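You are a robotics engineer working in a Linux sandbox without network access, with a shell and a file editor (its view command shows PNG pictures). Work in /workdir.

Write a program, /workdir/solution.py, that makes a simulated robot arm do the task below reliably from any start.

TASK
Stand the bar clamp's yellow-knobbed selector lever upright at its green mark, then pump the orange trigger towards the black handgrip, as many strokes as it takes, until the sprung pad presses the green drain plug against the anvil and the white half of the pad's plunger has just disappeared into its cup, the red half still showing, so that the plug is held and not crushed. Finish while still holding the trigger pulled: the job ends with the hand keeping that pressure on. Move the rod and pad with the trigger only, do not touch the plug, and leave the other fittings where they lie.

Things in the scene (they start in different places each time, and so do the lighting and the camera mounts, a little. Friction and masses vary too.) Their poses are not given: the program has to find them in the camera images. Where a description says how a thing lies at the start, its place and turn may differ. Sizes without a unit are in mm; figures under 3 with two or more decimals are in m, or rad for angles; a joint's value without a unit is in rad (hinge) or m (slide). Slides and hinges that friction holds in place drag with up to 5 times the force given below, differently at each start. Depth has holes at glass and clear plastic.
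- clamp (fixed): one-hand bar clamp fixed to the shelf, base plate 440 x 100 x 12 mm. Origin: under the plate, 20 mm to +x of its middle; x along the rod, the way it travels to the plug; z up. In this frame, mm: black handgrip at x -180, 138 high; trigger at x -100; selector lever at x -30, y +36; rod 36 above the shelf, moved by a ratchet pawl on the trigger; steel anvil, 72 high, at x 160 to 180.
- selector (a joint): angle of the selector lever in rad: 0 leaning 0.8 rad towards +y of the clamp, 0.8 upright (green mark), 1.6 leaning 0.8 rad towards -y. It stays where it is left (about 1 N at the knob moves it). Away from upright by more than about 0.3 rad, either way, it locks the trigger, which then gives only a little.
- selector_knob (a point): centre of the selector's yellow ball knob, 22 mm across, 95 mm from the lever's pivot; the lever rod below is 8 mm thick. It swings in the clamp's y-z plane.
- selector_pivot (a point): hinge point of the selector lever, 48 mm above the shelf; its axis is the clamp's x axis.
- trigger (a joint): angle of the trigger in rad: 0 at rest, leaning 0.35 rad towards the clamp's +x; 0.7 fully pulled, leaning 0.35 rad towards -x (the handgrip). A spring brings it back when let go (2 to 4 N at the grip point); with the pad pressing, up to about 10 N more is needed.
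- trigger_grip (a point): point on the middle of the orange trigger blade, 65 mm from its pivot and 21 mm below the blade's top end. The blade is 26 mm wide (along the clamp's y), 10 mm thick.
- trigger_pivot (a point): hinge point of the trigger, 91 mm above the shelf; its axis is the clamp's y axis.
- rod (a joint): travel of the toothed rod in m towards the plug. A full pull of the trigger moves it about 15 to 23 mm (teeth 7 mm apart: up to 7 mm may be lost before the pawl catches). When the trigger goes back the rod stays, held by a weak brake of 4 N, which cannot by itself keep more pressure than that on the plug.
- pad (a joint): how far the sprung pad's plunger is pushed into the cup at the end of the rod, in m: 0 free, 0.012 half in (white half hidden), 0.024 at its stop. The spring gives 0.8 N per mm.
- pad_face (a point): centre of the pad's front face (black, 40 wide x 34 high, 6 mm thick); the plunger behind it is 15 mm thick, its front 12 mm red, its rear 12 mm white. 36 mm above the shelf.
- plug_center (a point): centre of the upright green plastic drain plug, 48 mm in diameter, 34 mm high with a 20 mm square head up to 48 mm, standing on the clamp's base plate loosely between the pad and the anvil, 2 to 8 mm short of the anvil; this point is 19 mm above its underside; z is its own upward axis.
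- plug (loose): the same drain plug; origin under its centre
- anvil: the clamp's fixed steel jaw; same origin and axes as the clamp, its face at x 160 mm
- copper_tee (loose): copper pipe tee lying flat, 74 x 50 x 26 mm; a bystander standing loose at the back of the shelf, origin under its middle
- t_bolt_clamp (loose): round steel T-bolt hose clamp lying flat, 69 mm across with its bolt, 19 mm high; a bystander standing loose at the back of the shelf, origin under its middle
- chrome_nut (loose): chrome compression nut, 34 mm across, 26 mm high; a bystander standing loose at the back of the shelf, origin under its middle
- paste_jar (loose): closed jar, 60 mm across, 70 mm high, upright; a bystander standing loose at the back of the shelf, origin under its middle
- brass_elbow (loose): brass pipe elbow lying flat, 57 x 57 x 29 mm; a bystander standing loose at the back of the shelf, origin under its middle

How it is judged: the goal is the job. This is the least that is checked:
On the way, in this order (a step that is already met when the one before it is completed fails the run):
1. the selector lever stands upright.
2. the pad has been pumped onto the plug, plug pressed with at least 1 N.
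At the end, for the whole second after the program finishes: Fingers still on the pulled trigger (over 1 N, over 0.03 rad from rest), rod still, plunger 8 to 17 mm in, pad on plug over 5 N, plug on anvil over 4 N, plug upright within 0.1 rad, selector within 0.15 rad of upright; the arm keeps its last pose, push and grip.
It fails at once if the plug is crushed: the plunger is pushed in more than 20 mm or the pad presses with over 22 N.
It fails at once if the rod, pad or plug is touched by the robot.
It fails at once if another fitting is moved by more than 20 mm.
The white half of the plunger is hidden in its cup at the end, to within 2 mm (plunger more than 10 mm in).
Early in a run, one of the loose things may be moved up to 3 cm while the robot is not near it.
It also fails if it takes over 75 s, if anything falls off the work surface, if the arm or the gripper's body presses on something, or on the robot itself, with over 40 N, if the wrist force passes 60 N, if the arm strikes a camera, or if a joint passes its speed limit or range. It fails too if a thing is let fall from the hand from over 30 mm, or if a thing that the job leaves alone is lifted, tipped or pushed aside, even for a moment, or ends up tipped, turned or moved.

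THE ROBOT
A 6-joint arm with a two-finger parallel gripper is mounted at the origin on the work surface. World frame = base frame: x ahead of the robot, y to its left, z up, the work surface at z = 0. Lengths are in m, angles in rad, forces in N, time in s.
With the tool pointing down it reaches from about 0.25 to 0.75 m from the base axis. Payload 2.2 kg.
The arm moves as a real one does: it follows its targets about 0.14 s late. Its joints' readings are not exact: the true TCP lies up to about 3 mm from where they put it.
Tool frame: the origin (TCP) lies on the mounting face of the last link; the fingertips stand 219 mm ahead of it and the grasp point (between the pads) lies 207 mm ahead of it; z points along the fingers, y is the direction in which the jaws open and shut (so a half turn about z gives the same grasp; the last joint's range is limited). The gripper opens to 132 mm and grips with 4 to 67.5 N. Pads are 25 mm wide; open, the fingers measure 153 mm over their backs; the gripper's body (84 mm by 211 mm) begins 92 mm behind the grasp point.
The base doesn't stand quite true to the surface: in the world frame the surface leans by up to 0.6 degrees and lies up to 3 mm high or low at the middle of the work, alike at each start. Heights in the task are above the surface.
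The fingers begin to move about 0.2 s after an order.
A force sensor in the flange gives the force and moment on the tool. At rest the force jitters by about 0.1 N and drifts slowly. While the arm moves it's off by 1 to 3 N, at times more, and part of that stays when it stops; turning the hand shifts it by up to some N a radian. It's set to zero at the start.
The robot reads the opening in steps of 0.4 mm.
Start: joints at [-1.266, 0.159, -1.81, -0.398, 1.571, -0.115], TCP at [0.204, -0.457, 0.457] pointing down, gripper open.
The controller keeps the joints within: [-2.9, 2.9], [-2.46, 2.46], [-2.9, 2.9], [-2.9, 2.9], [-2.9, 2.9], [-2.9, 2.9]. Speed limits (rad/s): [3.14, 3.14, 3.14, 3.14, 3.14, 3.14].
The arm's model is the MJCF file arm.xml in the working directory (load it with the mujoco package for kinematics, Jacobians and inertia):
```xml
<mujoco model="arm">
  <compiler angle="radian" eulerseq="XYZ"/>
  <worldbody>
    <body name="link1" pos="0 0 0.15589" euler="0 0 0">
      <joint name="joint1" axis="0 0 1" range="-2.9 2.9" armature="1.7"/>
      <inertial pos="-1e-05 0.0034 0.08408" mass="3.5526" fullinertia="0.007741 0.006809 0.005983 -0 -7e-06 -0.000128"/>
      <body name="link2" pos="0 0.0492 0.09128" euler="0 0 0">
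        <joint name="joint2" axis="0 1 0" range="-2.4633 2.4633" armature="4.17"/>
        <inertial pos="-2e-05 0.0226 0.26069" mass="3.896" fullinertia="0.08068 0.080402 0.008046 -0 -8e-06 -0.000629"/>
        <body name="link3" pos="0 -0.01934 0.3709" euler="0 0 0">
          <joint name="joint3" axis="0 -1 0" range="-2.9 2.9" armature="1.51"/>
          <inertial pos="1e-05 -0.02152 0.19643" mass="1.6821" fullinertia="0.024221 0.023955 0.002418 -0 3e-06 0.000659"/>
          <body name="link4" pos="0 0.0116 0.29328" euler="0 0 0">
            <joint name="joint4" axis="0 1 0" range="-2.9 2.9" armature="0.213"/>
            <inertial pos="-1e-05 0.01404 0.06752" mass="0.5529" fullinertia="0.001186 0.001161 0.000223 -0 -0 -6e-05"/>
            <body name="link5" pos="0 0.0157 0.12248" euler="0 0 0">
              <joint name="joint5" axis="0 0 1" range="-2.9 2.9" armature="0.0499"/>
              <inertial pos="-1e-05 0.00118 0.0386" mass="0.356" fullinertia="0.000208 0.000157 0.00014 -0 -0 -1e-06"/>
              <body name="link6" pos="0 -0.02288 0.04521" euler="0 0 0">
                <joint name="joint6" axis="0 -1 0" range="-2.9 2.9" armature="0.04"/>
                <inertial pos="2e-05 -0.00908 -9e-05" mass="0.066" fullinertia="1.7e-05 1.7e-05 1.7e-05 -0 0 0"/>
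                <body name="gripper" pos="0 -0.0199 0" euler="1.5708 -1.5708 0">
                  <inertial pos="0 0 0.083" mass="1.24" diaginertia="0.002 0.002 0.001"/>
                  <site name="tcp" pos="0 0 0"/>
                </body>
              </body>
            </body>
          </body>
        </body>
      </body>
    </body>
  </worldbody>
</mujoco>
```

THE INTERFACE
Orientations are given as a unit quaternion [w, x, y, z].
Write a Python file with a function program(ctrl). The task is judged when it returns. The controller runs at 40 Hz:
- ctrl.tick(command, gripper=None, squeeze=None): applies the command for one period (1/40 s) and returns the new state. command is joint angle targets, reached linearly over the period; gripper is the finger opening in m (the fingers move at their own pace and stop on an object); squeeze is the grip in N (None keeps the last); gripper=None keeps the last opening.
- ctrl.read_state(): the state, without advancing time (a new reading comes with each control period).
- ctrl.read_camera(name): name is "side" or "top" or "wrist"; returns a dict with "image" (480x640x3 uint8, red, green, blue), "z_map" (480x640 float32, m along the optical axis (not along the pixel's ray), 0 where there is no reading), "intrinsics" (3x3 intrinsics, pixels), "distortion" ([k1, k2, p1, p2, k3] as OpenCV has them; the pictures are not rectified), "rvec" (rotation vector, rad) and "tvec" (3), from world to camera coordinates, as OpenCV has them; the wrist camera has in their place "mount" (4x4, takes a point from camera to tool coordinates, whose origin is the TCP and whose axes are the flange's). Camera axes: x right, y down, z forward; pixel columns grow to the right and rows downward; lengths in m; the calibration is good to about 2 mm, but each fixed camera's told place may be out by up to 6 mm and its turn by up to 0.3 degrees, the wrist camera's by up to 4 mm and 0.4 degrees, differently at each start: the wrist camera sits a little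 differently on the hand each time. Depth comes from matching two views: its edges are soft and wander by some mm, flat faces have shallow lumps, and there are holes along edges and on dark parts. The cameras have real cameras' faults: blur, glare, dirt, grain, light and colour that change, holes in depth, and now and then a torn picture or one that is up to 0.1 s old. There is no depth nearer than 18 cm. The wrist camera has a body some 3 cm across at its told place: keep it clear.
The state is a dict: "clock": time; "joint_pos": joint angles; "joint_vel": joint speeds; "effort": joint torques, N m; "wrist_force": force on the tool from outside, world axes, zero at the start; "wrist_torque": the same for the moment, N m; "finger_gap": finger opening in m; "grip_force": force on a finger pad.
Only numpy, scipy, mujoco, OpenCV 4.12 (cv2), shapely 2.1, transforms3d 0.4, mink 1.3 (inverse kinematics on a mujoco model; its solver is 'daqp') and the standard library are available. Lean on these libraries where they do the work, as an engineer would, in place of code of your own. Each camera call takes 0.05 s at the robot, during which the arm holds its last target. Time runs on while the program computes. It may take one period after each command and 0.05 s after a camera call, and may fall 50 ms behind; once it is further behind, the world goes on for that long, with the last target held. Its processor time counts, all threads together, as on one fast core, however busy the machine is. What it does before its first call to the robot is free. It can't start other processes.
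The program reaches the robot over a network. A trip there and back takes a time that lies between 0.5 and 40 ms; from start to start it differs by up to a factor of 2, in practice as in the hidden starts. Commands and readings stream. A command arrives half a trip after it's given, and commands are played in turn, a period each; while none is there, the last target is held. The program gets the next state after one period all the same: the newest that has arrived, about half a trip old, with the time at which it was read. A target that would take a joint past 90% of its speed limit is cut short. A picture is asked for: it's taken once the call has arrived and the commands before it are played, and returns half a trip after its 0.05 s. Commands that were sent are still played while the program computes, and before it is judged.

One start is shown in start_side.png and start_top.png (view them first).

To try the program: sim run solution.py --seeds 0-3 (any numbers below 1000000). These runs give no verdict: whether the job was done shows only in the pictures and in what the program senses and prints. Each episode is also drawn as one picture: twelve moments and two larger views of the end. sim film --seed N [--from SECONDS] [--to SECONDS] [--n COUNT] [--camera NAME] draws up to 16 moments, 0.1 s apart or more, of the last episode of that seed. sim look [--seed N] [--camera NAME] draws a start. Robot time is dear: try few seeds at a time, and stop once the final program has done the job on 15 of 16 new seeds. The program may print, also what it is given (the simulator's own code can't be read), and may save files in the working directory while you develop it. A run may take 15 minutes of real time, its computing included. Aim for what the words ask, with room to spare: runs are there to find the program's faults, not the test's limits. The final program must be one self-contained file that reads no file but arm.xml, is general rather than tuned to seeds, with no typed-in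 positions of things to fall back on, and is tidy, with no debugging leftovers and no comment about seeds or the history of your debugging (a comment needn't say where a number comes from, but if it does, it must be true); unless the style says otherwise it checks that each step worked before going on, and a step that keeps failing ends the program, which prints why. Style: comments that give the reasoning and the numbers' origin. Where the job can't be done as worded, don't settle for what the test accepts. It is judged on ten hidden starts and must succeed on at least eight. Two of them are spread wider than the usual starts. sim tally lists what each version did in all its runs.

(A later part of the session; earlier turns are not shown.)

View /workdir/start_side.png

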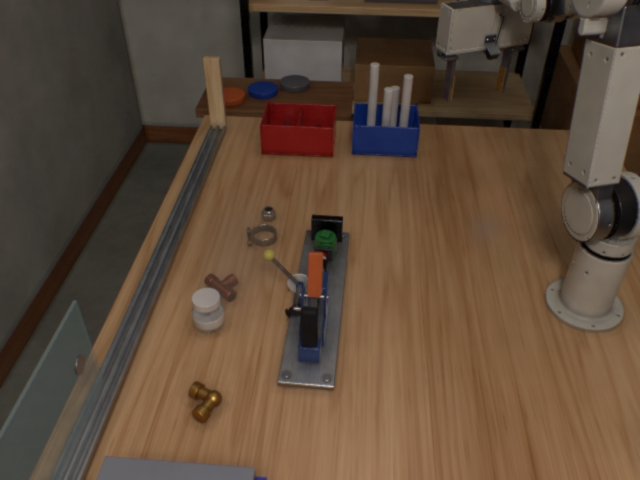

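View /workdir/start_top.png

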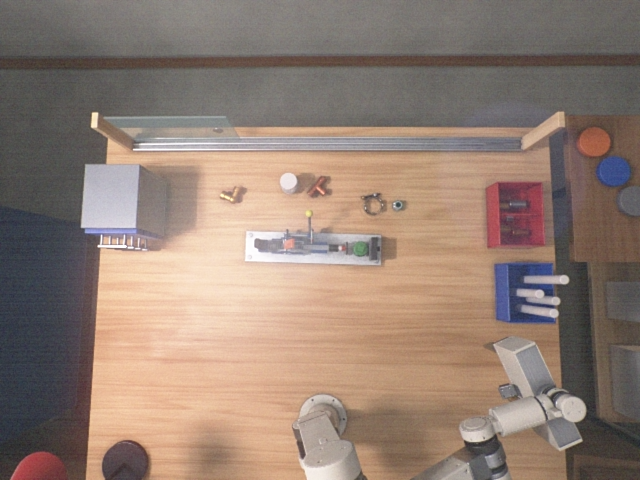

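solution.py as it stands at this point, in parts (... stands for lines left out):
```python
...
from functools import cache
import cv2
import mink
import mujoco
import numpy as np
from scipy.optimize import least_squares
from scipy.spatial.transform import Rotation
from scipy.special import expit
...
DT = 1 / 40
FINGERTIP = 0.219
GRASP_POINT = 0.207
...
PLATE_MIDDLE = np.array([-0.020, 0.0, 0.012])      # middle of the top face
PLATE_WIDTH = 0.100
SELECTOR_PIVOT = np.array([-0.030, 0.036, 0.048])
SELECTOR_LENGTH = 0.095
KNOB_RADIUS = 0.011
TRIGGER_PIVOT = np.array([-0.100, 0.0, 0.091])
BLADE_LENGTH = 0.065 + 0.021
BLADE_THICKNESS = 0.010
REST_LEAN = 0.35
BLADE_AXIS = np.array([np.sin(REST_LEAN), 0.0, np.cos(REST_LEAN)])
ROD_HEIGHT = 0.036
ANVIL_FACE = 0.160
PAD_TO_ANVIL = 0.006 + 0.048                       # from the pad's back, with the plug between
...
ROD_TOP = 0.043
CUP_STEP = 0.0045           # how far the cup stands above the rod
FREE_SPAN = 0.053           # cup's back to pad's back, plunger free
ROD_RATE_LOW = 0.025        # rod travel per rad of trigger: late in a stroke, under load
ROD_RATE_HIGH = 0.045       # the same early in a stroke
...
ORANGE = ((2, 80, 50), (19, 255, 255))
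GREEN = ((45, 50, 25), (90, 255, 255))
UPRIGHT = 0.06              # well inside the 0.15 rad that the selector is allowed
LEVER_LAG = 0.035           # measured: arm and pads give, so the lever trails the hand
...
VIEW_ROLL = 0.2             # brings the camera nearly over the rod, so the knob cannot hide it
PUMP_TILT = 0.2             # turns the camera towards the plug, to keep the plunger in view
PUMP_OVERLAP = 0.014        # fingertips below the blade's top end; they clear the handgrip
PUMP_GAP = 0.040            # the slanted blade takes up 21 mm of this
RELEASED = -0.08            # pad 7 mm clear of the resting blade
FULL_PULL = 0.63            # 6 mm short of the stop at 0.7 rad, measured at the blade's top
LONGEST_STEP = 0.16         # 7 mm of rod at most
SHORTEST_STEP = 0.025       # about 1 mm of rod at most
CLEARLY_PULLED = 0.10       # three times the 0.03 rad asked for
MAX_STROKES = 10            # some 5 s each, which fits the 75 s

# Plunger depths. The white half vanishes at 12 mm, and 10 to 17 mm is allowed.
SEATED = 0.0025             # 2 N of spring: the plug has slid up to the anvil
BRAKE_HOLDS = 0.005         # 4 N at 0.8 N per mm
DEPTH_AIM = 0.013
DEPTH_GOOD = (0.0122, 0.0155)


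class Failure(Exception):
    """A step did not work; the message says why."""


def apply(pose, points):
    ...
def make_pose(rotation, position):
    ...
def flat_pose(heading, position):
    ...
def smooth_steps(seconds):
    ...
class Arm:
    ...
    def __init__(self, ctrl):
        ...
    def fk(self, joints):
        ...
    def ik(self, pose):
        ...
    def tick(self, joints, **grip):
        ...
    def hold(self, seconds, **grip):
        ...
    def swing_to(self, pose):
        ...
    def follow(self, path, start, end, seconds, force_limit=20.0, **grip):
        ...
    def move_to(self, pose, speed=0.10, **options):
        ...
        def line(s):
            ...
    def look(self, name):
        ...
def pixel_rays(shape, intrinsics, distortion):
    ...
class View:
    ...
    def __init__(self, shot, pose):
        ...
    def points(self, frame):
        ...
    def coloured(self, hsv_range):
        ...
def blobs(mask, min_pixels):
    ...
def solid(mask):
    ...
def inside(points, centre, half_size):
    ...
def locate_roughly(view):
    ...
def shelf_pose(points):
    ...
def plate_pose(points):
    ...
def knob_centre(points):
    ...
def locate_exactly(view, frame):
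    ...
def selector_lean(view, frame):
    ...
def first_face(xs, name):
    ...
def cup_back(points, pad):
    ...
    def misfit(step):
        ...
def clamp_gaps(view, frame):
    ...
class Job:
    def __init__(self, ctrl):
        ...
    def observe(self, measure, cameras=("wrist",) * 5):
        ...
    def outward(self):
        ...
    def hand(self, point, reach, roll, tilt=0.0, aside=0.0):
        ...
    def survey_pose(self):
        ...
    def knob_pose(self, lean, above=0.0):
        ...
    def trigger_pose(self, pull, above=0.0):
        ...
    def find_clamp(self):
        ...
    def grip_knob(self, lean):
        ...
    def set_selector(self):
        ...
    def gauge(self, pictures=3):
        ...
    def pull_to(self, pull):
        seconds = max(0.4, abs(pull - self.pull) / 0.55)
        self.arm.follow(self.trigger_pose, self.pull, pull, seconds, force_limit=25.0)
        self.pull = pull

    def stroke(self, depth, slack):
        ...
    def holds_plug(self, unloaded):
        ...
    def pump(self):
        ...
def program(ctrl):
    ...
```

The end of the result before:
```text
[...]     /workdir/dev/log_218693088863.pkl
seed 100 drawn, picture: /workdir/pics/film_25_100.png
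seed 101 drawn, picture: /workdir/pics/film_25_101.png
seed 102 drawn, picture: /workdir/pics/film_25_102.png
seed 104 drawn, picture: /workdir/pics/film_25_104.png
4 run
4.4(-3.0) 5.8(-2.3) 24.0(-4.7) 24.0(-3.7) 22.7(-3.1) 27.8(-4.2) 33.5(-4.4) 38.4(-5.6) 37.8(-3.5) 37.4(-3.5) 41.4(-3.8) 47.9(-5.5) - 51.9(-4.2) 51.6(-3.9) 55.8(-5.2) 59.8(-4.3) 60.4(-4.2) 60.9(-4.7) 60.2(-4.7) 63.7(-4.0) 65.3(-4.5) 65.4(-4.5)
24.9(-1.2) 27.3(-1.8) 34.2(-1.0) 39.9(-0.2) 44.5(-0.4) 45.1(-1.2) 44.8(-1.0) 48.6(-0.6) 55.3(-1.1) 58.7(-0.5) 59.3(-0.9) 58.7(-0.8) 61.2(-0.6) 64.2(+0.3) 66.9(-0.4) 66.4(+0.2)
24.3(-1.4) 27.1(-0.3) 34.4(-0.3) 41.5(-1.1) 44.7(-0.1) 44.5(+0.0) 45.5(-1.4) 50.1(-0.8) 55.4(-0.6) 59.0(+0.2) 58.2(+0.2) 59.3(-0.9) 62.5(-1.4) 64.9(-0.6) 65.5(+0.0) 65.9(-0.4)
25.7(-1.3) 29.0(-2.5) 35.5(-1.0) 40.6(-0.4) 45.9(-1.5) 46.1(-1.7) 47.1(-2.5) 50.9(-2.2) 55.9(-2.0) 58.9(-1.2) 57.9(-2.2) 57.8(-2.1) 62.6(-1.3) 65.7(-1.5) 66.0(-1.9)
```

```bash
cd /workdir; sed -i 's/^DEPTH_AIM = 0.013$/DEPTH_AIM = 0.0135          # the gauge is good to about 1 mm/; s/^DEPTH_GOOD = (0.0122, 0.0155)/DEPTH_GOOD = (0.0128, 0.0155)/' solution.py; python -m pyflakes solution.py 2>/dev/null; sed -n 1,70p solution.py; sim run solution.py --seeds 200-207
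```

```text
"""Stand the bar clamp's selector upright, then pump its trigger until the plug is held.

1. A fixed camera finds the clamp roughly; the wrist camera then fixes its frame.
2. The fingers take the selector's knob and carry it along its arc to upright.
3. The fingers straddle the trigger and one pad draws it back in short steps. After each
   step the wrist camera gauges the plunger, and the steps shrink with the travel left.
4. The program returns with the trigger still pulled, so that the hand keeps the pressure on.

Close up, everything is measured in the depth map, which lens dirt and glare do not spoil.
Lengths are in m, angles in rad. Points are in the clamp's frame unless said otherwise.
"""
from functools import cache

import cv2
import mink
import mujoco
import numpy as np
from scipy.optimize import least_squares
from scipy.spatial.transform import Rotation
from scipy.special import expit

# The robot, from its description.
DT = 1 / 40
FINGERTIP = 0.219
GRASP_POINT = 0.207

# The clamp, from the task's description.
PLATE_MIDDLE = np.array([-0.020, 0.0, 0.012])      # middle of the top face
PLATE_WIDTH = 0.100
SELECTOR_PIVOT = np.array([-0.030, 0.036, 0.048])
SELECTOR_LENGTH = 0.095
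KNOB_RADIUS = 0.011
TRIGGER_PIVOT = np.array([-0.100, 0.0, 0.091])
BLADE_LENGTH = 0.065 + 0.021
BLADE_THICKNESS = 0.010
REST_LEAN = 0.35
BLADE_AXIS = np.array([np.sin(REST_LEAN), 0.0, np.cos(REST_LEAN)])
ROD_HEIGHT = 0.036
ANVIL_FACE = 0.160
PAD_TO_ANVIL = 0.006 + 0.048                       # from the pad's back, with the plug between

# The clamp, as measured with the wrist camera.
ROD_TOP = 0.043
CUP_STEP = 0.0045           # how far the cup stands above the rod
FREE_SPAN = 0.053           # cup's back to pad's back, plunger free
ROD_RATE_LOW = 0.025        # rod travel per rad of trigger: late in a stroke, under load
ROD_RATE_HIGH = 0.045       # the same early in a stroke

# OpenCV HSV ranges. They are wide because the light changes; height rules out the wood.
ORANGE = ((2, 80, 50), (19, 255, 255))
GREEN = ((45, 50, 25), (90, 255, 255))

UPRIGHT = 0.06              # well inside the 0.15 rad that the selector is allowed
LEVER_LAG = 0.035           # measured: arm and pads give, so the lever trails the hand

# The hand at the trigger. Its jaws lie along the rod, with the blade between them.
VIEW_ROLL = 0.2             # brings the camera nearly over the rod, so the knob cannot hide it
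PUMP_TILT = 0.2             # turns the camera towards the plug, to keep the plunger in view
PUMP_OVERLAP = 0.014        # fingertips below the blade's top end; they clear the handgrip
PUMP_GAP = 0.040            # the slanted blade takes up 21 mm of this
RELEASED = -0.08            # pad 7 mm clear of the resting blade
FULL_PULL = 0.63            # 6 mm short of the stop at 0.7 rad, measured at the blade's top
LONGEST_STEP = 0.16         # 7 mm of rod at most
SHORTEST_STEP = 0.025       # about 1 mm of rod at most
CLEARLY_PULLED = 0.10       # three times the 0.03 rad asked for
MAX_STROKES = 10            # some 5 s each, which fits the 75 s

# Plunger depths. The white half vanishes at 12 mm, and 10 to 17 mm is allowed.
SEATED = 0.0025             # 2 N of spring: the plug has slid up to the anvil
BRAKE_HOLDS = 0.005         # 4 N at 0.8 N per mm
seed 200: ran (39.65 s, 0.07 s of it while the program computed)
  peaks (forces smoothed over 0.04 s; joint_speed as a share of its limit): {'wrist_N': 15.37, 'joint_speed': 0.37}
  printed:
    selector +0.001 rad from upright
    plunger 14.5 mm in, pad 54.6 mm from the anvil, trigger at 0.47 rad with 9.6 N
    done: the plug is held and the trigger is still pulled
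seed 201: ran (33.0 s, 0.12 s of it while the program computed)
  peaks (forces smoothed over 0.04 s; joint_speed as a share of its limit): {'wrist_N': 18.16, 'joint_speed': 0.37}
  printed:
    selector -0.004 rad from upright
    plunger 13.7 mm in, pad 54.1 mm from the anvil, trigger at 0.47 rad with 10.8 N
    done: the plug is held and the trigger is still pulled
seed 202: ran (34.21 s, 0.07 s of it while the program computed)
  peaks (forces smoothed over 0.04 s; joint_speed as a share of its limit): {'wrist_N': 15.36, 'joint_speed': 0.37}
  printed:
    selector +0.021 rad from upright
    plunger 13.1 mm in, pad 54.2 mm from the anvil, trigger at 0.51 rad with 11.4 N
    done: the plug is held and the trigger is still pulled
seed 203: ran (37.72 s, 0.08 s of it while the program computed)
  peaks (forces smoothed over 0.04 s; joint_speed as a share of its limit): {'wrist_N': 18.2, 'joint_speed': 0.37}
  printed:
    selector -0.001 rad from upright
    plunger 12.8 mm in, pad 53.6 mm from the anvil, trigger at 0.46 rad with 9.3 N
    done: the plug is held and the trigger is still pulled
seed 204: ran (33.62 s, 0.05 s of it while the program computed)
  peaks (forces smoothed over 0.04 s; joint_speed as a share of its limit): {'wrist_N': 16.81, 'joint_speed': 0.37}
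  printed:
    selector +0.021 rad from upright
    plunger 13.2 mm in, pad 53.9 mm from the anvil, trigger at 0.42 rad with 9.0 N
    done: the plug is held and the trigger is still pulled
seed 205: ran (33.3 s, 0.12 s of it while the program computed)
  peaks (forces smoothed over 0.04 s; joint_speed as a share of its limit): {'wrist_N': 14.0, 'joint_speed': 0.37}
  printed:
    selector -0.002 rad from upright
    plunger 12.9 mm in, pad 54.5 mm from the anvil, trigger at 0.46 rad with 11.2 N
    done: the plug is held and the trigger is still pulled
seed 206: ran (32.87 s)
  peaks (forces smoothed over 0.04 s; joint_speed as a share of its limit): {'wrist_N': 17.32, 'joint_speed': 0.37}
  printed:
    selector -0.006 rad from upright
    plunger 13.4 mm in, pad 54.4 mm from the anvil, trigger at 0.48 rad with 11.3 N
    done: the plug is held and the trigger is still pulled
seed 207: ran (32.5 s, 0.21 s of it while the program computed)
  peaks (forces smoothed over 0.04 s; joint_speed as a share of its limit): {'wrist_N': 16.49, 'joint_speed': 0.37}
  printed:
    selector -0.004 rad from upright
    plunger 14.3 mm in, pad 53.0 mm from the anvil, trigger at 0.51 rad with 10.8 N
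    done: the plug is held and the trigger is still pulled
seed 200 drawn, picture: /workdir/pics/film_33_200.png
seed 201 drawn, picture: /workdir/pics/film_33_201.png
seed 202 drawn, picture: /workdir/pics/film_33_202.png
seed 203 drawn, picture: /workdir/pics/film_33_203.png
seed 204 drawn, picture: /workdir/pics/film_33_204.png
seed 205 drawn, picture: /workdir/pics/film_33_205.png
seed 206 drawn, picture: /workdir/pics/film_33_206.png
seed 207 drawn, picture: /workdir/pics/film_33_207.png
8 run
```

```bash
cd /workdir; sim run solution.py --seeds 208-215; python - <<'E'
import cv2,glob,numpy as np
ims=[]
for s in range(200,216):
    im=cv2.imread(sorted(glob.glob(f'pics/film_*_{s}.png'))[-1])[675:,:600]
    c=cv2.resize(im[170:320,250:600],None,fx=1.4,fy=1.4,interpolation=cv2.INTER_CUBIC);cv2.putText(c,str(s),(4,16),0,.6,(0,255,255),2);ims.append(c)
cv2.imwrite('dev/v.png',np.vstack([np.hstack(ims[i:i+4]) for i in range(0,16,4)]))
E
```

View /workdir/dev/v.png

View /workdir/pics/film_33_203.png

```text
seed 208: ran (41.98 s, 0.08 s of it while the program computed)
  peaks (forces smoothed over 0.04 s; joint_speed as a share of its limit): {'wrist_N': 15.58, 'joint_speed': 0.37}
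  printed:
    selector +0.004 rad from upright
    plunger 13.8 mm in, pad 53.9 mm from the anvil, trigger at 0.48 rad with 11.4 N
    done: the plug is held and the trigger is still pulled
seed 209: ran (38.73 s, 0.06 s of it while the program computed)
  peaks (forces smoothed over 0.04 s; joint_speed as a share of its limit): {'wrist_N': 13.56, 'joint_speed': 0.37}
  printed:
    selector +0.012 rad from upright
    plunger 12.7 mm in, pad 53.9 mm from the anvil, trigger at 0.44 rad with 8.9 N
    done: the plug is held and the trigger is still pulled
seed 210: ran (36.11 s, 0.07 s of it while the program computed)
  peaks (forces smoothed over 0.04 s; joint_speed as a share of its limit): {'wrist_N': 19.24, 'joint_speed': 0.37}
  printed:
    selector +0.006 rad from upright
    plunger 13.4 mm in, pad 54.2 mm from the anvil, trigger at 0.46 rad with 11.7 N
    done: the plug is held and the trigger is still pulled
seed 211: ran (33.26 s, 0.09 s of it while the program computed)
  peaks (forces smoothed over 0.04 s; joint_speed as a share of its limit): {'wrist_N': 13.62, 'joint_speed': 0.37}
  printed:
    selector +0.020 rad from upright
    plunger 13.3 mm in, pad 54.6 mm from the anvil, trigger at 0.63 rad with 8.4 N
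    done: the plug is held and the trigger is still pulled
seed 212: ran (32.6 s)
  peaks (forces smoothed over 0.04 s; joint_speed as a share of its limit): {'wrist_N': 17.15, 'joint_speed': 0.36}
  printed:
    selector +0.039 rad from upright
    plunger 12.8 mm in, pad 54.4 mm from the anvil, trigger at 0.47 rad with 11.4 N
    done: the plug is held and the trigger is still pulled
seed 213: ran (40.11 s, 0.06 s of it while the program computed)
  peaks (forces smoothed over 0.04 s; joint_speed as a share of its limit): {'wrist_N': 25.02, 'joint_speed': 0.37}
  printed:
    selector +0.018 rad from upright
    plunger 13.3 mm in, pad 53.2 mm from the anvil, trigger at 0.31 rad with 16.2 N
    done: the plug is held and the trigger is still pulled
seed 214: ran (31.16 s, 0.06 s of it while the program computed)
  peaks (forces smoothed over 0.04 s; joint_speed as a share of its limit): {'wrist_N': 13.7, 'joint_speed': 0.37}
  printed:
    selector +0.020 rad from upright
    plunger 12.7 mm in, pad 53.5 mm from the anvil, trigger at 0.45 rad with 12.1 N
    done: the plug is held and the trigger is still pulled
seed 215: ran (38.03 s, 0.08 s of it while the program computed)
  peaks (forces smoothed over 0.04 s; joint_speed as a share of its limit): {'wrist_N': 13.46, 'joint_speed': 0.37}
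  printed:
    selector +0.010 rad from upright
    plunger 13.1 mm in, pad 53.6 mm from the anvil, trigger at 0.46 rad with 8.8 N
    done: the plug is held and the trigger is still pulled
seed 208 drawn, picture: /workdir/pics/film_41_208.png
seed 209 drawn, picture: /workdir/pics/film_41_209.png
seed 210 drawn, picture: /workdir/pics/film_41_210.png
seed 211 drawn, picture: /workdir/pics/film_41_211.png
seed 212 drawn, picture: /workdir/pics/film_41_212.png
seed 213 drawn, picture: /workdir/pics/film_41_213.png
seed 214 drawn, picture: /workdir/pics/film_41_214.png
seed 215 drawn, picture: /workdir/pics/film_41_215.png
8 run
```

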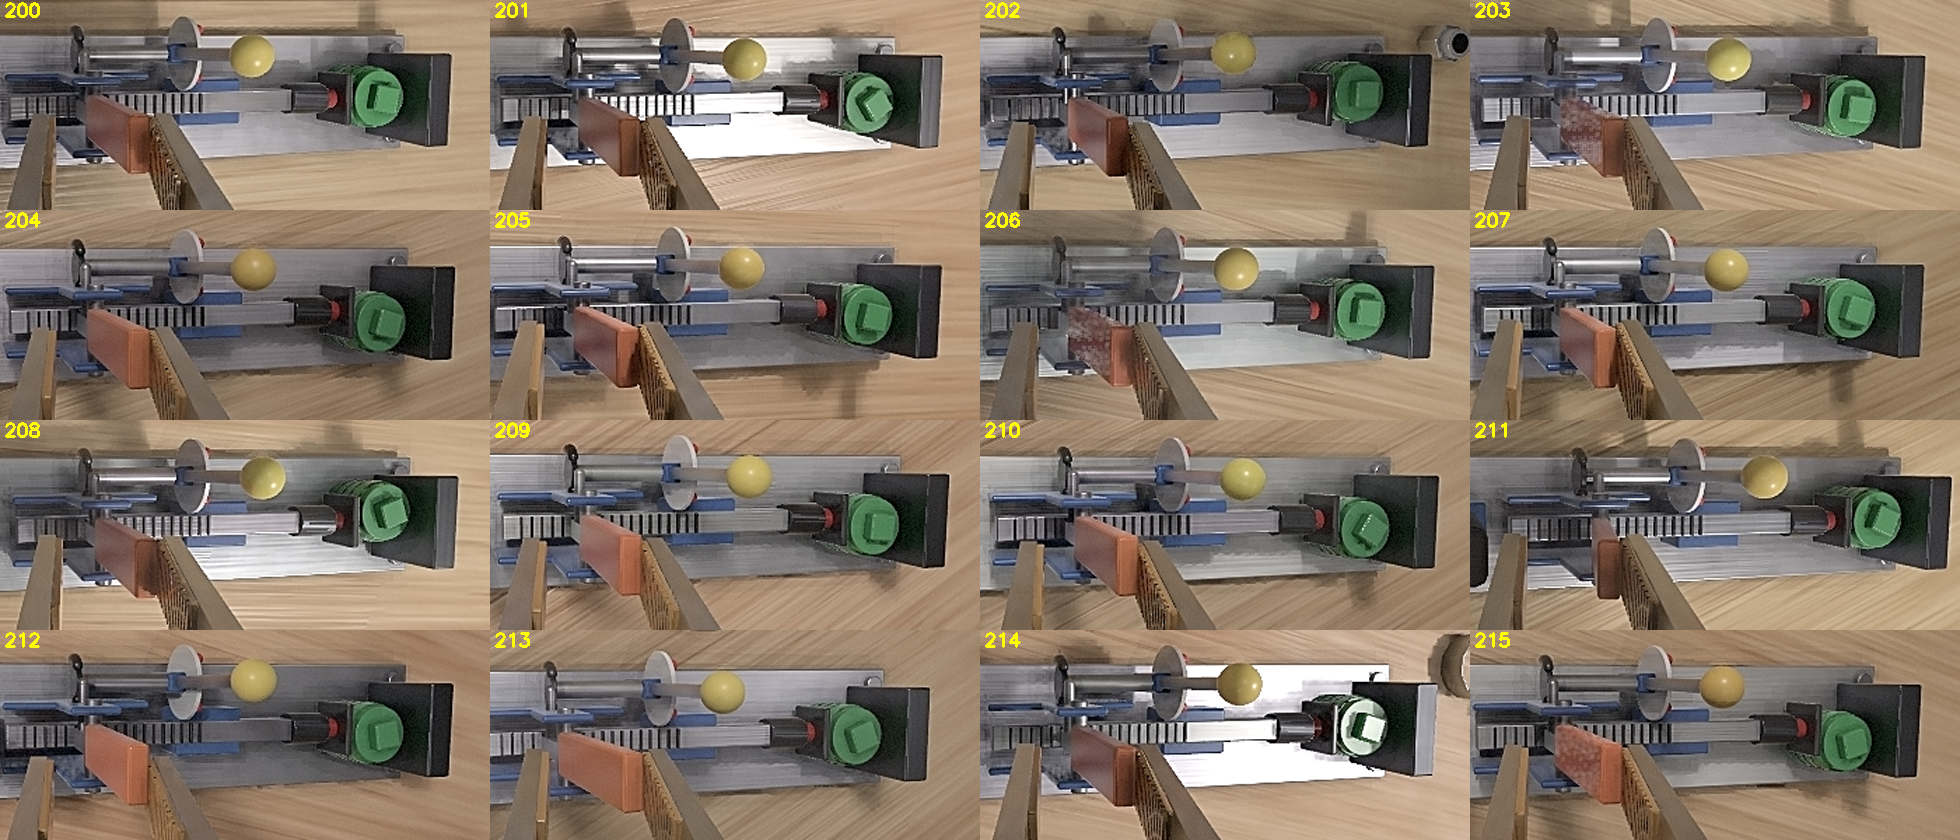

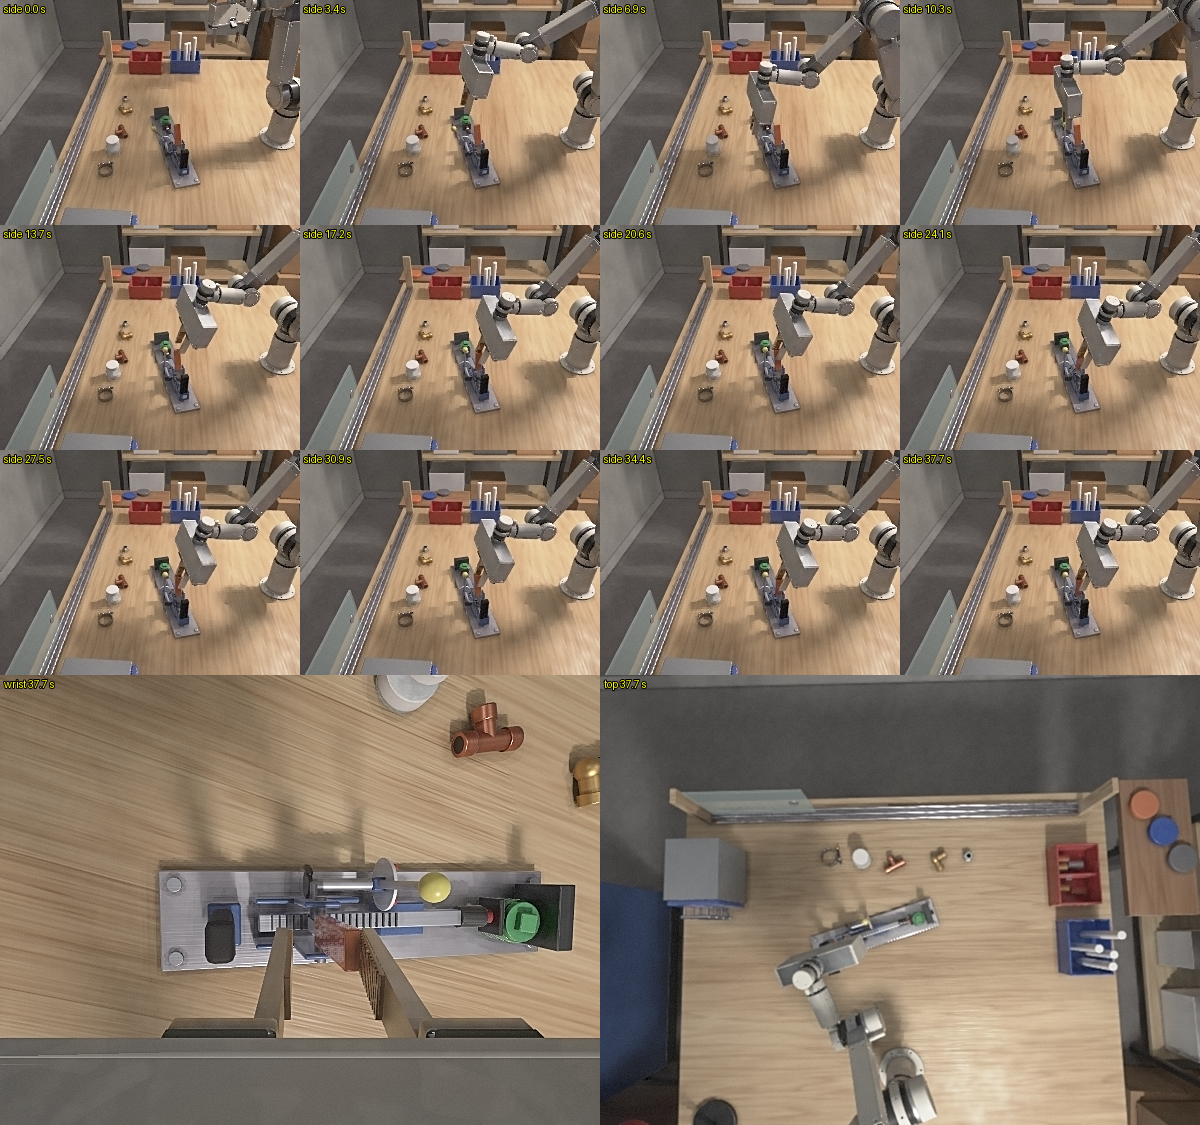

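```bash
cd /workdir; python - <<'E'
s=open('solution.py').read()
a="        self.arm.follow(self.trigger_pose, self.pull, pull, seconds, force_limit=25.0)\n"
assert s.count(a)==1
s=s.replace(a,"        # Room for a brake at five times its usual drag, yet well below the wrist's 60 N.\n"+a.replace("25.0","35.0"))
open('solution.py','w').write(s)
E
sim run solution.py --seeds 213; sim tally; sed -n '70,$p' solution.py; rm -rf dev/*.pkl dev/old __pycache__
```

```text
seed 213: ran (40.13 s, 0.08 s of it while the program computed)
  peaks (forces smoothed over 0.04 s; joint_speed as a share of its limit): {'wrist_N': 25.05, 'joint_speed': 0.37}
  printed:
    selector +0.015 rad from upright
    plunger 13.4 mm in, pad 53.6 mm from the anvil, trigger at 0.31 rad with 16.2 N
    done: the plug is held and the trigger is still pulled
seed 213 drawn, picture: /workdir/pics/film_42_213.png
1 run
version 1, dev/grab.py: 2 runs, on seeds 0-1; peak wrist force 0 N, highest fall 0 mm, largest shift of a thing to be left alone 0 mm
version 2, dev/look.py: 1 runs, on seeds 1; peak wrist force 2 N, highest fall 0 mm, largest shift of a thing to be left alone 0 mm
version 3, dev/rec.py: 1 runs, on seeds 1; peak wrist force 20 N, highest fall 0 mm, largest shift of a thing to be left alone 0 mm
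version 4, dev/rec.py: 4 runs, on seeds 0-3; peak wrist force 16 N, highest fall 0 mm, largest shift of a thing to be left alone 0 mm
version 5, dev/chk.py: 2 runs, on seeds 4-5; peak wrist force 15 N, highest fall 0 mm, largest shift of a thing to be left alone 0 mm
version 6, solution.py: 8 runs, on seeds 100-107; peak wrist force 18 N, highest fall 0 mm, largest shift of a thing to be left alone 0 mm
version 7, dev/rec.py: 3 runs, on seeds 100-101,104; peak wrist force 16 N, highest fall 0 mm, largest shift of a thing to be left alone 0 mm
version 8, dev/rec.py: 4 runs, on seeds 100-102,104; peak wrist force 19 N, highest fall 0 mm, largest shift of a thing to be left alone 0 mm
version 9, solution.py: 16 runs, on seeds 200-215; peak wrist force 25 N, highest fall 0 mm, largest shift of a thing to be left alone 0 mm
version 10, solution.py as it stands: 1 runs, on seeds 213; peak wrist force 25 N, highest fall 0 mm, largest shift of a thing to be left alone 0 mm
BRAKE_HOLDS = 0.005         # 4 N at 0.8 N per mm
DEPTH_AIM = 0.0135          # the gauge is good to about 1 mm
DEPTH_GOOD = (0.0128, 0.0155)


class Failure(Exception):
    """A step did not work; the message says why."""


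def apply(pose, points):
    return points @ pose[:3, :3].T + pose[:3, 3]


def make_pose(rotation, position):
    pose = np.eye(4)
    pose[:3, :3], pose[:3, 3] = rotation, position
    return pose


def flat_pose(heading, position):
    return make_pose(Rotation.from_euler("z", heading).as_matrix(), position)


def smooth_steps(seconds):
    """Minimum-jerk progress from 0 to 1, one value per control period."""
    u = np.linspace(0, 1, int(np.ceil(seconds / DT)) + 1)[1:]
    return u ** 3 * (10 - 15 * u + 6 * u ** 2)


class Arm:
    """Kinematics, smooth moves and pictures. Poses are those of the TCP in the world."""

    def __init__(self, ctrl):
        model = mujoco.MjModel.from_xml_path("arm.xml")
        self.config = mink.Configuration(model)
        self.task = mink.FrameTask("tcp", "site", position_cost=1.0, orientation_cost=0.5)
        self.limits = [mink.ConfigurationLimit(model)]
        self.ctrl = ctrl
        self.state = ctrl.read_state()
        self.target = np.array(self.state["joint_pos"])

    def fk(self, joints):
        self.config.update(np.array(joints))
        return self.config.get_transform_frame_to_world("tcp", "site").as_matrix()

    def ik(self, pose):
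        """Starts from the last target and takes short steps, so the elbow does not flip."""
        self.config.update(self.target)
        self.task.set_target(mink.SE3.from_matrix(pose))
        for _ in range(100):
            if np.linalg.norm(self.task.compute_error(self.config)) < 1e-5:
                return self.config.q.copy()
            step = mink.solve_ik(self.config, [self.task], 1.0, "daqp", damping=1e-6, limits=self.limits)
            self.config.integrate_inplace(step, 0.3 / max(0.3, np.abs(step).max()))
        raise Failure(f"the pose at {pose[:3, 3].round(3)} is out of reach")

    def tick(self, joints, **grip):
        self.target = joints
        self.state = self.ctrl.tick(joints, **grip)

    def hold(self, seconds, **grip):
        """Stand still; returns the wrist force over the last 0.1 s."""
        forces = []
        for _ in range(round(seconds / DT)):
            self.tick(self.target, **grip)
            forces.append(self.state["wrist_force"])
        return np.mean(forces[-4:], axis=0)

    def swing_to(self, pose):
        """A joint-space move through free air, at no more than 1.2 rad/s."""
        start, end = self.target, self.ik(pose)
        for s in smooth_steps(max(0.8, 1.6 * np.abs(end - start).max())):
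            self.tick(start + s * (end - start))

    def follow(self, path, start, end, seconds, force_limit=20.0, **grip):
        """Track path(value) from start to end, giving up if the force changes too much."""
        before = np.array(self.state["wrist_force"])
        for s in smooth_steps(seconds):
            self.tick(self.ik(path(start + s * (end - start))), **grip)
            if np.linalg.norm(self.state["wrist_force"] - before) > force_limit:
                # The arm lags its target: call the target back so that it pushes no further.
                self.tick(np.array(self.state["joint_pos"]))
                raise Failure(f"the hand met more than {force_limit:.0f} N in its way")

    def move_to(self, pose, speed=0.10, **options):
        """A straight move at the given mean speed."""
        start = self.fk(self.target)
        shift = pose[:3, 3] - start[:3, 3]
        turn = Rotation.from_matrix(pose[:3, :3] @ start[:3, :3].T).as_rotvec()

        def line(s):
            rotation = Rotation.from_rotvec(s * turn).as_matrix() @ start[:3, :3]
            return make_pose(rotation, start[:3, 3] + s * shift)

        seconds = max(0.5, np.linalg.norm(shift) / speed, np.linalg.norm(turn) / 0.5)
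        self.follow(line, 0.0, 1.0, seconds, **options)

    def look(self, name):
        shot = self.ctrl.read_camera(name)
        if name == "wrist":
            pose = self.fk(self.ctrl.read_state()["joint_pos"]) @ shot["mount"]
        else:
            pose = np.linalg.inv(make_pose(Rotation.from_rotvec(shot["rvec"]).as_matrix(), shot["tvec"]))
        return View(shot, pose)


@cache
def pixel_rays(shape, intrinsics, distortion):
    """Each pixel's ray at unit depth, with the lens distortion taken out."""
    pixels = np.dstack(np.meshgrid(np.arange(shape[1]), np.arange(shape[0]))).astype(np.float32)
    rays = cv2.undistortPoints(pixels.reshape(-1, 1, 2), np.reshape(intrinsics, (3, 3)), np.array(distortion))
    return np.dstack([rays.reshape(*shape, 2), np.ones(shape)])


class View:
    """One picture and the camera's pose in the world."""

    def __init__(self, shot, pose):
        self.image, self.depth = shot["image"], shot["z_map"]
        self.rays = pixel_rays(self.depth.shape, tuple(np.ravel(shot["intrinsics"])), tuple(shot["distortion"]))
        self.pose = pose

    def points(self, frame):
        """The point of each pixel in the given frame, NaN where there is no depth."""
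        depth = np.where(self.depth > 0, self.depth, np.nan)
        return apply(np.linalg.inv(frame) @ self.pose, self.rays * depth[..., None])

    def coloured(self, hsv_range):
        return cv2.inRange(cv2.cvtColor(self.image, cv2.COLOR_RGB2HSV), *hsv_range) > 0


def blobs(mask, min_pixels):
    """The mask's connected pieces, largest first."""
    count, labels, stats, _ = cv2.connectedComponentsWithStats(mask.astype(np.uint8))
    areas = stats[:, cv2.CC_STAT_AREA]
    return [labels == i for i in sorted(range(1, count), key=lambda i: -areas[i]) if areas[i] >= min_pixels]


def solid(mask):
    """Soft depth edges cross any height in thin bands of pixels, which an opening removes."""
    return cv2.morphologyEx(mask.astype(np.uint8), cv2.MORPH_OPEN, np.ones((5, 5), np.uint8))


def inside(points, centre, half_size):
    x, y, z = (np.abs(points[..., i] - centre[i]) < half_size[i] for i in range(3))
    return x & y & z


def locate_roughly(view):
    """The clamp's frame to a centimetre or two, from the trigger and the plug 0.2 m ahead of it."""
    points = view.points(np.eye(4))
    height = points[..., 2]
    in_reach = (np.hypot(points[..., 0], points[..., 1]) < 0.9) & (points[..., 0] > 0.15)
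    triggers = blobs(view.coloured(ORANGE) & in_reach & (height > 0.115) & (height < 0.19), 12)
    plugs = blobs(view.coloured(GREEN) & in_reach & (height > 0.025) & (height < 0.08), 30)
    blade_x = TRIGGER_PIVOT[0] + 0.7 * BLADE_LENGTH * BLADE_AXIS[0]  # its upper part is what is seen
    for plug in plugs:
        for trigger in triggers:
            blade = np.median(points[trigger], axis=0)[:2]
            along = np.median(points[plug], axis=0)[:2] - blade
            if 0.16 < np.linalg.norm(along) < 0.25:
                origin = blade - blade_x * along / np.linalg.norm(along)
                return flat_pose(np.arctan2(along[1], along[0]), [*origin, 0.0])
    raise Failure("no orange trigger with a green plug ahead of it is in view")


def shelf_pose(points):
    """The lean and height of the shelf, which is most of what lies near z = 0."""
    shelf = points[inside(points, [0, 0, 0], [0.3, 0.25, 0.015])]
    if len(shelf) < 1000:
        raise Failure("the shelf is not in view")
    design = np.c_[shelf[:, :2], np.ones(len(shelf))]
    level = np.abs(shelf[:, 2] - np.median(shelf[:, 2])) < 0.005
    for _ in range(3):
        plane = np.linalg.lstsq(design[level], shelf[level, 2], rcond=None)[0]
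        level = np.abs(shelf[:, 2] - design @ plane) < 0.003
    lean = Rotation.align_vectors([[-plane[0], -plane[1], 1]], [[0, 0, 1]])[0]
    return make_pose(lean.as_matrix(), [0, 0, plane[2]])


def plate_pose(points):
    """Heading and place of the base plate's outline, given points in a nearly right frame."""
    pieces = blobs(solid(inside(points, PLATE_MIDDLE, [0.26, 0.09, 0.004])), 400)
    if not pieces:
        raise Failure("the clamp's base plate is not in view")
    outline = points[np.any(pieces, axis=0)][:, :2]
    centre, size, degrees = cv2.minAreaRect(outline.astype(np.float32))
    if abs(min(size) - PLATE_WIDTH) > 0.008 or max(size) < 0.35:
        raise Failure(f"the base plate measures {1000 * max(size):.0f} x {1000 * min(size):.0f} mm")
    return flat_pose(np.radians((degrees + 45) % 90 - 45), [*(centre - PLATE_MIDDLE[:2]), 0])


def knob_centre(points):
    """Fit the ball to what lies on the lever's arc, beyond the end of its stalk."""
    lever = points - SELECTOR_PIVOT
    radius = np.hypot(lever[..., 1], lever[..., 2])
    on_arc = (np.abs(radius - SELECTOR_LENGTH - 0.004) < KNOB_RADIUS) & (np.abs(lever[..., 0]) < 0.025)
    found = blobs(solid(on_arc & (lever[..., 2] > 0.05)), 100)
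    if not found:
        raise Failure("the selector's knob is not in view")
    ball = points[found[0]]
    cap = ball[ball[:, 2] > np.percentile(ball[:, 2], 40)]      # the rim is smeared downwards
    fit = least_squares(lambda centre: np.linalg.norm(cap - centre, axis=1) - KNOB_RADIUS,
                        cap.mean(axis=0) - [0, 0, KNOB_RADIUS], loss="soft_l1", f_scale=0.001, x_scale=0.001)
    if np.median(np.abs(fit.fun)) > 0.0015:
        raise Failure("the thing on the selector's arc is not a ball")
    return fit.x


def locate_exactly(view, frame):
    """Refine the frame from fixed parts only, as the loose plug need not be on the rod's axis."""
    frame = frame @ shelf_pose(view.points(frame)[::4, ::4])
    frame = frame @ plate_pose(view.points(frame))
    # The anvil and the handgrip partly hide the plate's ends, so the knob's plane gives x.
    frame = frame @ flat_pose(0, [knob_centre(view.points(frame))[0] - SELECTOR_PIVOT[0], 0, 0])

    points = view.points(frame)
    expected = TRIGGER_PIVOT + BLADE_LENGTH * BLADE_AXIS
    top = points[inside(points, expected, [0.02, 0.025, 0.005])]
    if len(top) < 50 or np.linalg.norm(np.median(top, axis=0) - expected) > 0.007:
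        raise Failure("the trigger's top is not where the plate and the knob put it")
    return frame


def selector_lean(view, frame):
    """The lever's angle from upright, positive towards +y."""
    lever = knob_centre(view.points(frame)) - SELECTOR_PIVOT
    if abs(np.linalg.norm(lever) - SELECTOR_LENGTH) > 0.008:
        raise Failure("the knob is not on the selector's arc")
    return np.arctan2(lever[1], lever[2])


def first_face(xs, name):
    """x of the rearmost upright face: the first place where points crowd within 3 mm of x."""
    xs = np.sort(xs)
    crowded = np.searchsorted(xs, xs + 0.003) - np.arange(len(xs)) >= 40
    if not crowded.any():
        raise Failure(f"the {name} cannot be made out")
    face = xs[np.argmax(crowded)] + 0.003
    for _ in range(3):
        face = np.median(xs[np.abs(xs - face) < 0.003])
    return face


def cup_back(points, pad):
    """x of the step up from the rod's top to the cup's.

    However deep the plunger is, the stretch from 66 to 26 mm behind the pad holds this step
    and nothing else, as the cup is 30 mm long and the free plunger 24 mm.
    """
    x, _, z = points[inside(points, [pad - 0.046, 0, ROD_TOP + CUP_STEP / 2], [0.020, 0.004, 0.007])].T
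    if len(x) < 100:
        raise Failure("rod and cup are not in view")

    def misfit(step):
        place, base, rise = step
        return base + rise * expit((x - place) / 0.0007) - z

    places = np.arange(x.min(), x.max(), 0.001)
    guess = min(places, key=lambda place: np.var(misfit([place, ROD_TOP, CUP_STEP])))
    fit = least_squares(misfit, [guess, ROD_TOP, CUP_STEP], loss="soft_l1", f_scale=0.001, x_scale=0.001)
    if abs(fit.x[2] - CUP_STEP) > 0.002:
        raise Failure("the cup's back cannot be made out")
    return fit.x[0]


def clamp_gaps(view, frame):
    """Cup's back to pad's back, and pad's back to anvil.

    Both are differences within one picture, so the arm's give under load drops out. The white
    half itself is no guide from the trigger: the cup's rim hides it some 4 mm too soon.
    """
    points = view.points(frame)
    points = points[inside(points, [0.07, 0, 0.045], [0.12, 0.03, 0.025])]
    x, y, z = points.T
    # The pad's back shows on both sides of the 23 mm cup, ahead of the rod's guide.
    wings = (np.abs(np.abs(y) - 0.015) < 0.003) & (np.abs(z - ROD_HEIGHT) < 0.013) & (x > 0.03)
    pad = first_face(x[wings], "pad")
    anvil = first_face(x[(np.abs(x - ANVIL_FACE) < 0.008) & (z > 0.055)], "anvil")  # over the plug
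    return np.array([pad - cup_back(points, pad), anvil - pad])


class Job:
    def __init__(self, ctrl):
        self.arm = Arm(ctrl)
        self.frame = None           # the clamp in the world, as the cameras see it
        self.hand_shift = 0.0       # along the rod, from where they see a thing to where it is felt
        self.pull = RELEASED        # the trigger angle that the hand is set for
        self.free_spans = []        # readings of FREE_SPAN, which zero the plunger's gauge

    def observe(self, measure, cameras=("wrist",) * 5):
        """Pictures are sometimes torn or full of holes, so a measurement gets several."""
        for camera in cameras:
            try:
                return measure(self.arm.look(camera))
            except Failure as failure:
                reason = failure
                self.arm.hold(0.15)
        raise reason

    # Poses of the hand. Its jaws always lie along the rod, with the camera on the side away
    # from the robot's base, which keeps the last joint near the middle of its range.

    @property
    def outward(self):
        return np.sign(self.frame[:2, 1] @ self.frame[:2, 3])

    def hand(self, point, reach, roll, tilt=0.0, aside=0.0):
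        """Put the spot `reach` along the fingers and `aside` towards the plug at `point`.

        Roll swings the fingertips towards +y, within the pads' plane; tilt swings them to +x.
        """
        down = np.array([[0, self.outward, 0], [self.outward, 0, 0], [0, 0, -1]])
        rotation = Rotation.from_euler("xy", [roll, -tilt]).as_matrix() @ down
        position = point + [self.hand_shift, 0, 0] - rotation @ [0, self.outward * aside, reach]
        return self.frame @ make_pose(rotation, position)

    def survey_pose(self):
        """The whole plate in view, with the fingertips 50 mm above the trigger."""
        return self.hand(np.array([-0.01, -0.01 * self.outward, 0.225]), FINGERTIP, VIEW_ROLL * self.outward)

    def knob_pose(self, lean, above=0.0):
        """The ball allows any roll; rolling with the lean keeps the wrist in easy reach."""
        knob = SELECTOR_PIVOT + SELECTOR_LENGTH * np.array([0, np.sin(lean), np.cos(lean)])
        return self.hand(knob + [0, 0, above], GRASP_POINT, 0.3 * lean)

    def trigger_pose(self, pull, above=0.0):
        """The front pad keeps one spot on the blade's top edge, so that it need not slide."""
        sin, cos = np.sin(REST_LEAN - pull), np.cos(REST_LEAN - pull)
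        edge = (TRIGGER_PIVOT + BLADE_LENGTH * np.array([sin, 0, cos])
                + BLADE_THICKNESS / 2 * np.array([cos, 0, -sin]))
        return self.hand(edge, FINGERTIP - PUMP_OVERLAP + above, VIEW_ROLL * self.outward,
                         tilt=PUMP_TILT, aside=PUMP_GAP / 2)

    def find_clamp(self):
        self.frame = self.observe(locate_roughly, ("top", "side") * 3)
        self.arm.swing_to(self.survey_pose())
        self.arm.hold(0.5)
        self.frame = self.observe(lambda view: locate_exactly(view, self.frame))

    def grip_knob(self, lean):
        """Close on the knob and yield along the rod until both pads press alike.

        The lever cannot give that way, so the shift is the camera's error along the rod,
        and it holds at the trigger too. Returns whether the ball is between the pads.
        """
        arm = self.arm
        unloaded = arm.hold(0.3)
        arm.hold(0.6, gripper=0.0)
        for _ in range(round(2.0 / DT)):
            side_force = (arm.state["wrist_force"] - unloaded) @ self.frame[:3, 0]
            if abs(side_force) < 2.0:
                break
            self.hand_shift += 0.0004 * side_force * DT     # slow enough for the arm's 0.14 s lag
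            arm.tick(arm.ik(self.knob_pose(lean)))
        return abs(arm.state["finger_gap"] - 2 * KNOB_RADIUS) < 0.005

    def set_selector(self):
        arm = self.arm
        lean = self.observe(lambda view: selector_lean(view, self.frame))
        for _ in range(3):
            # 38 mm leaves 8 mm on each side of the ball; 15 N of grip can pull the lever's 5 N.
            arm.move_to(self.knob_pose(lean, above=0.09), speed=0.12, gripper=0.038, squeeze=15.0)
            arm.move_to(self.knob_pose(lean), speed=0.07)
            if self.grip_knob(lean):
                end = -np.sign(lean) * LEVER_LAG
                arm.follow(self.knob_pose, lean, end, 0.6 + 1.8 * abs(lean), force_limit=30.0)
                arm.hold(0.3)
                lean = end
            arm.hold(0.6, gripper=0.036)
            arm.move_to(self.knob_pose(lean, above=0.08))
            arm.move_to(self.survey_pose(), gripper=0.1)
            arm.hold(0.4)
            lean = self.observe(lambda view: selector_lean(view, self.frame))
            print(f"selector {lean:+.3f} rad from upright")
            if abs(lean) < UPRIGHT:
                return
        raise Failure("the selector would not stand upright")

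    def gauge(self, pictures=3):
        """The plunger's depth and the pad's distance from pressing, once the arm is at rest."""
        self.arm.hold(0.3)
        readings = [self.observe(lambda view: clamp_gaps(view, self.frame)) for _ in range(pictures)]
        span, to_anvil = np.median(readings, axis=0)
        slack = to_anvil - PAD_TO_ANVIL
        if not self.free_spans and abs(span - FREE_SPAN) > 0.003:
            raise Failure(f"cup and free plunger measure {1000 * span:.0f} mm")
        # The plug slides easily, so the plunger stays free until the slack is gone.
        if not self.free_spans or slack > 0.004:
            self.free_spans.append(span)
        return np.median(self.free_spans) - span, slack

    def pull_to(self, pull):
        seconds = max(0.4, abs(pull - self.pull) / 0.55)
        # Room for a brake at five times its usual drag, yet well below the wrist's 60 N.
        self.arm.follow(self.trigger_pose, self.pull, pull, seconds, force_limit=35.0)
        self.pull = pull

    def stroke(self, depth, slack):
        """Pull from rest; returns whether the trigger is now holding the plunger deep enough."""
        may_cut_short = depth < SEATED
        shallowest = depth
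        while self.pull < FULL_PULL:
            step = np.clip((DEPTH_AIM - depth) / ROD_RATE_HIGH, SHORTEST_STEP, LONGEST_STEP)
            pull = min(FULL_PULL, max(self.pull, 0.0) + step)
            most = ROD_RATE_HIGH * (pull - self.pull)
            self.pull_to(pull)
            before = depth - slack      # the rod's place, pressing or not
            depth, slack = self.gauge()
            if not -0.004 < depth - slack - before < most + 0.004:
                raise Failure("the rod's movement in the pictures does not match the trigger's")
            # Only a rod that has moved in this stroke shows that the pawl carries the load.
            shallowest = min(shallowest, depth)
            if depth >= max(DEPTH_GOOD[0], shallowest + 0.0015) and pull >= CLEARLY_PULLED:
                return True
            # Pressure beyond the brake's is lost on release, so the stroke that seats the plug
            # ends early if it will fall short. The next one then finishes well pulled.
            within_reach = depth + (FULL_PULL - pull) * ROD_RATE_LOW
            if may_cut_short and depth > BRAKE_HOLDS and within_reach < DEPTH_GOOD[0]:
                break
        return False

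    def holds_plug(self, unloaded):
        """After a second's rest: plug on the anvil, depth right, finger bearing on the trigger."""
        push = (self.arm.hold(1.0) - unloaded) @ self.frame[:3, 0]
        depth, slack = self.gauge(pictures=5)
        print(f"plunger {1000 * depth:.1f} mm in, pad {1000 * (slack + PAD_TO_ANVIL):.1f} mm from the anvil, "
              f"trigger at {self.pull:.2f} rad with {push:.1f} N")
        if abs(slack) > 0.004:
            raise Failure("the plug does not stand squarely between pad and anvil")
        # The depth gets 1 mm of grace for the gauge's noise; the push must exceed the sensor's 3 N.
        return DEPTH_GOOD[0] - 0.001 < depth < DEPTH_GOOD[1] and push > 3.0

    def pump(self):
        arm = self.arm
        # A firm squeeze setting keeps the trigger from forcing the open jaws wider.
        arm.move_to(self.trigger_pose(RELEASED, above=0.04), gripper=PUMP_GAP, squeeze=60.0)
        arm.hold(0.3)
        arm.move_to(self.trigger_pose(RELEASED), speed=0.05, force_limit=10.0)
        unloaded = arm.hold(0.4)
        depth, slack = self.gauge()

        idle_strokes = 0
        for _ in range(MAX_STROKES):
            if self.stroke(depth, slack) and self.holds_plug(unloaded):
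                return
            self.pull_to(RELEASED)
            before = depth - slack
            depth, slack = self.gauge()
            if depth > DEPTH_GOOD[1]:
                raise Failure("the plunger is too deep and the brake will not let it back")
            idle_strokes += depth - slack - before < 0.002
            if idle_strokes == 3:
                raise Failure("three strokes have brought the pad no further")
        raise Failure(f"the plug is still not held after {MAX_STROKES} strokes")


def program(ctrl):
    job = Job(ctrl)
    try:
        job.find_clamp()
        job.set_selector()
        job.pump()
        print("done: the plug is held and the trigger is still pulled")
    except Failure as failure:
        print(f"stopped: {failure}")
```

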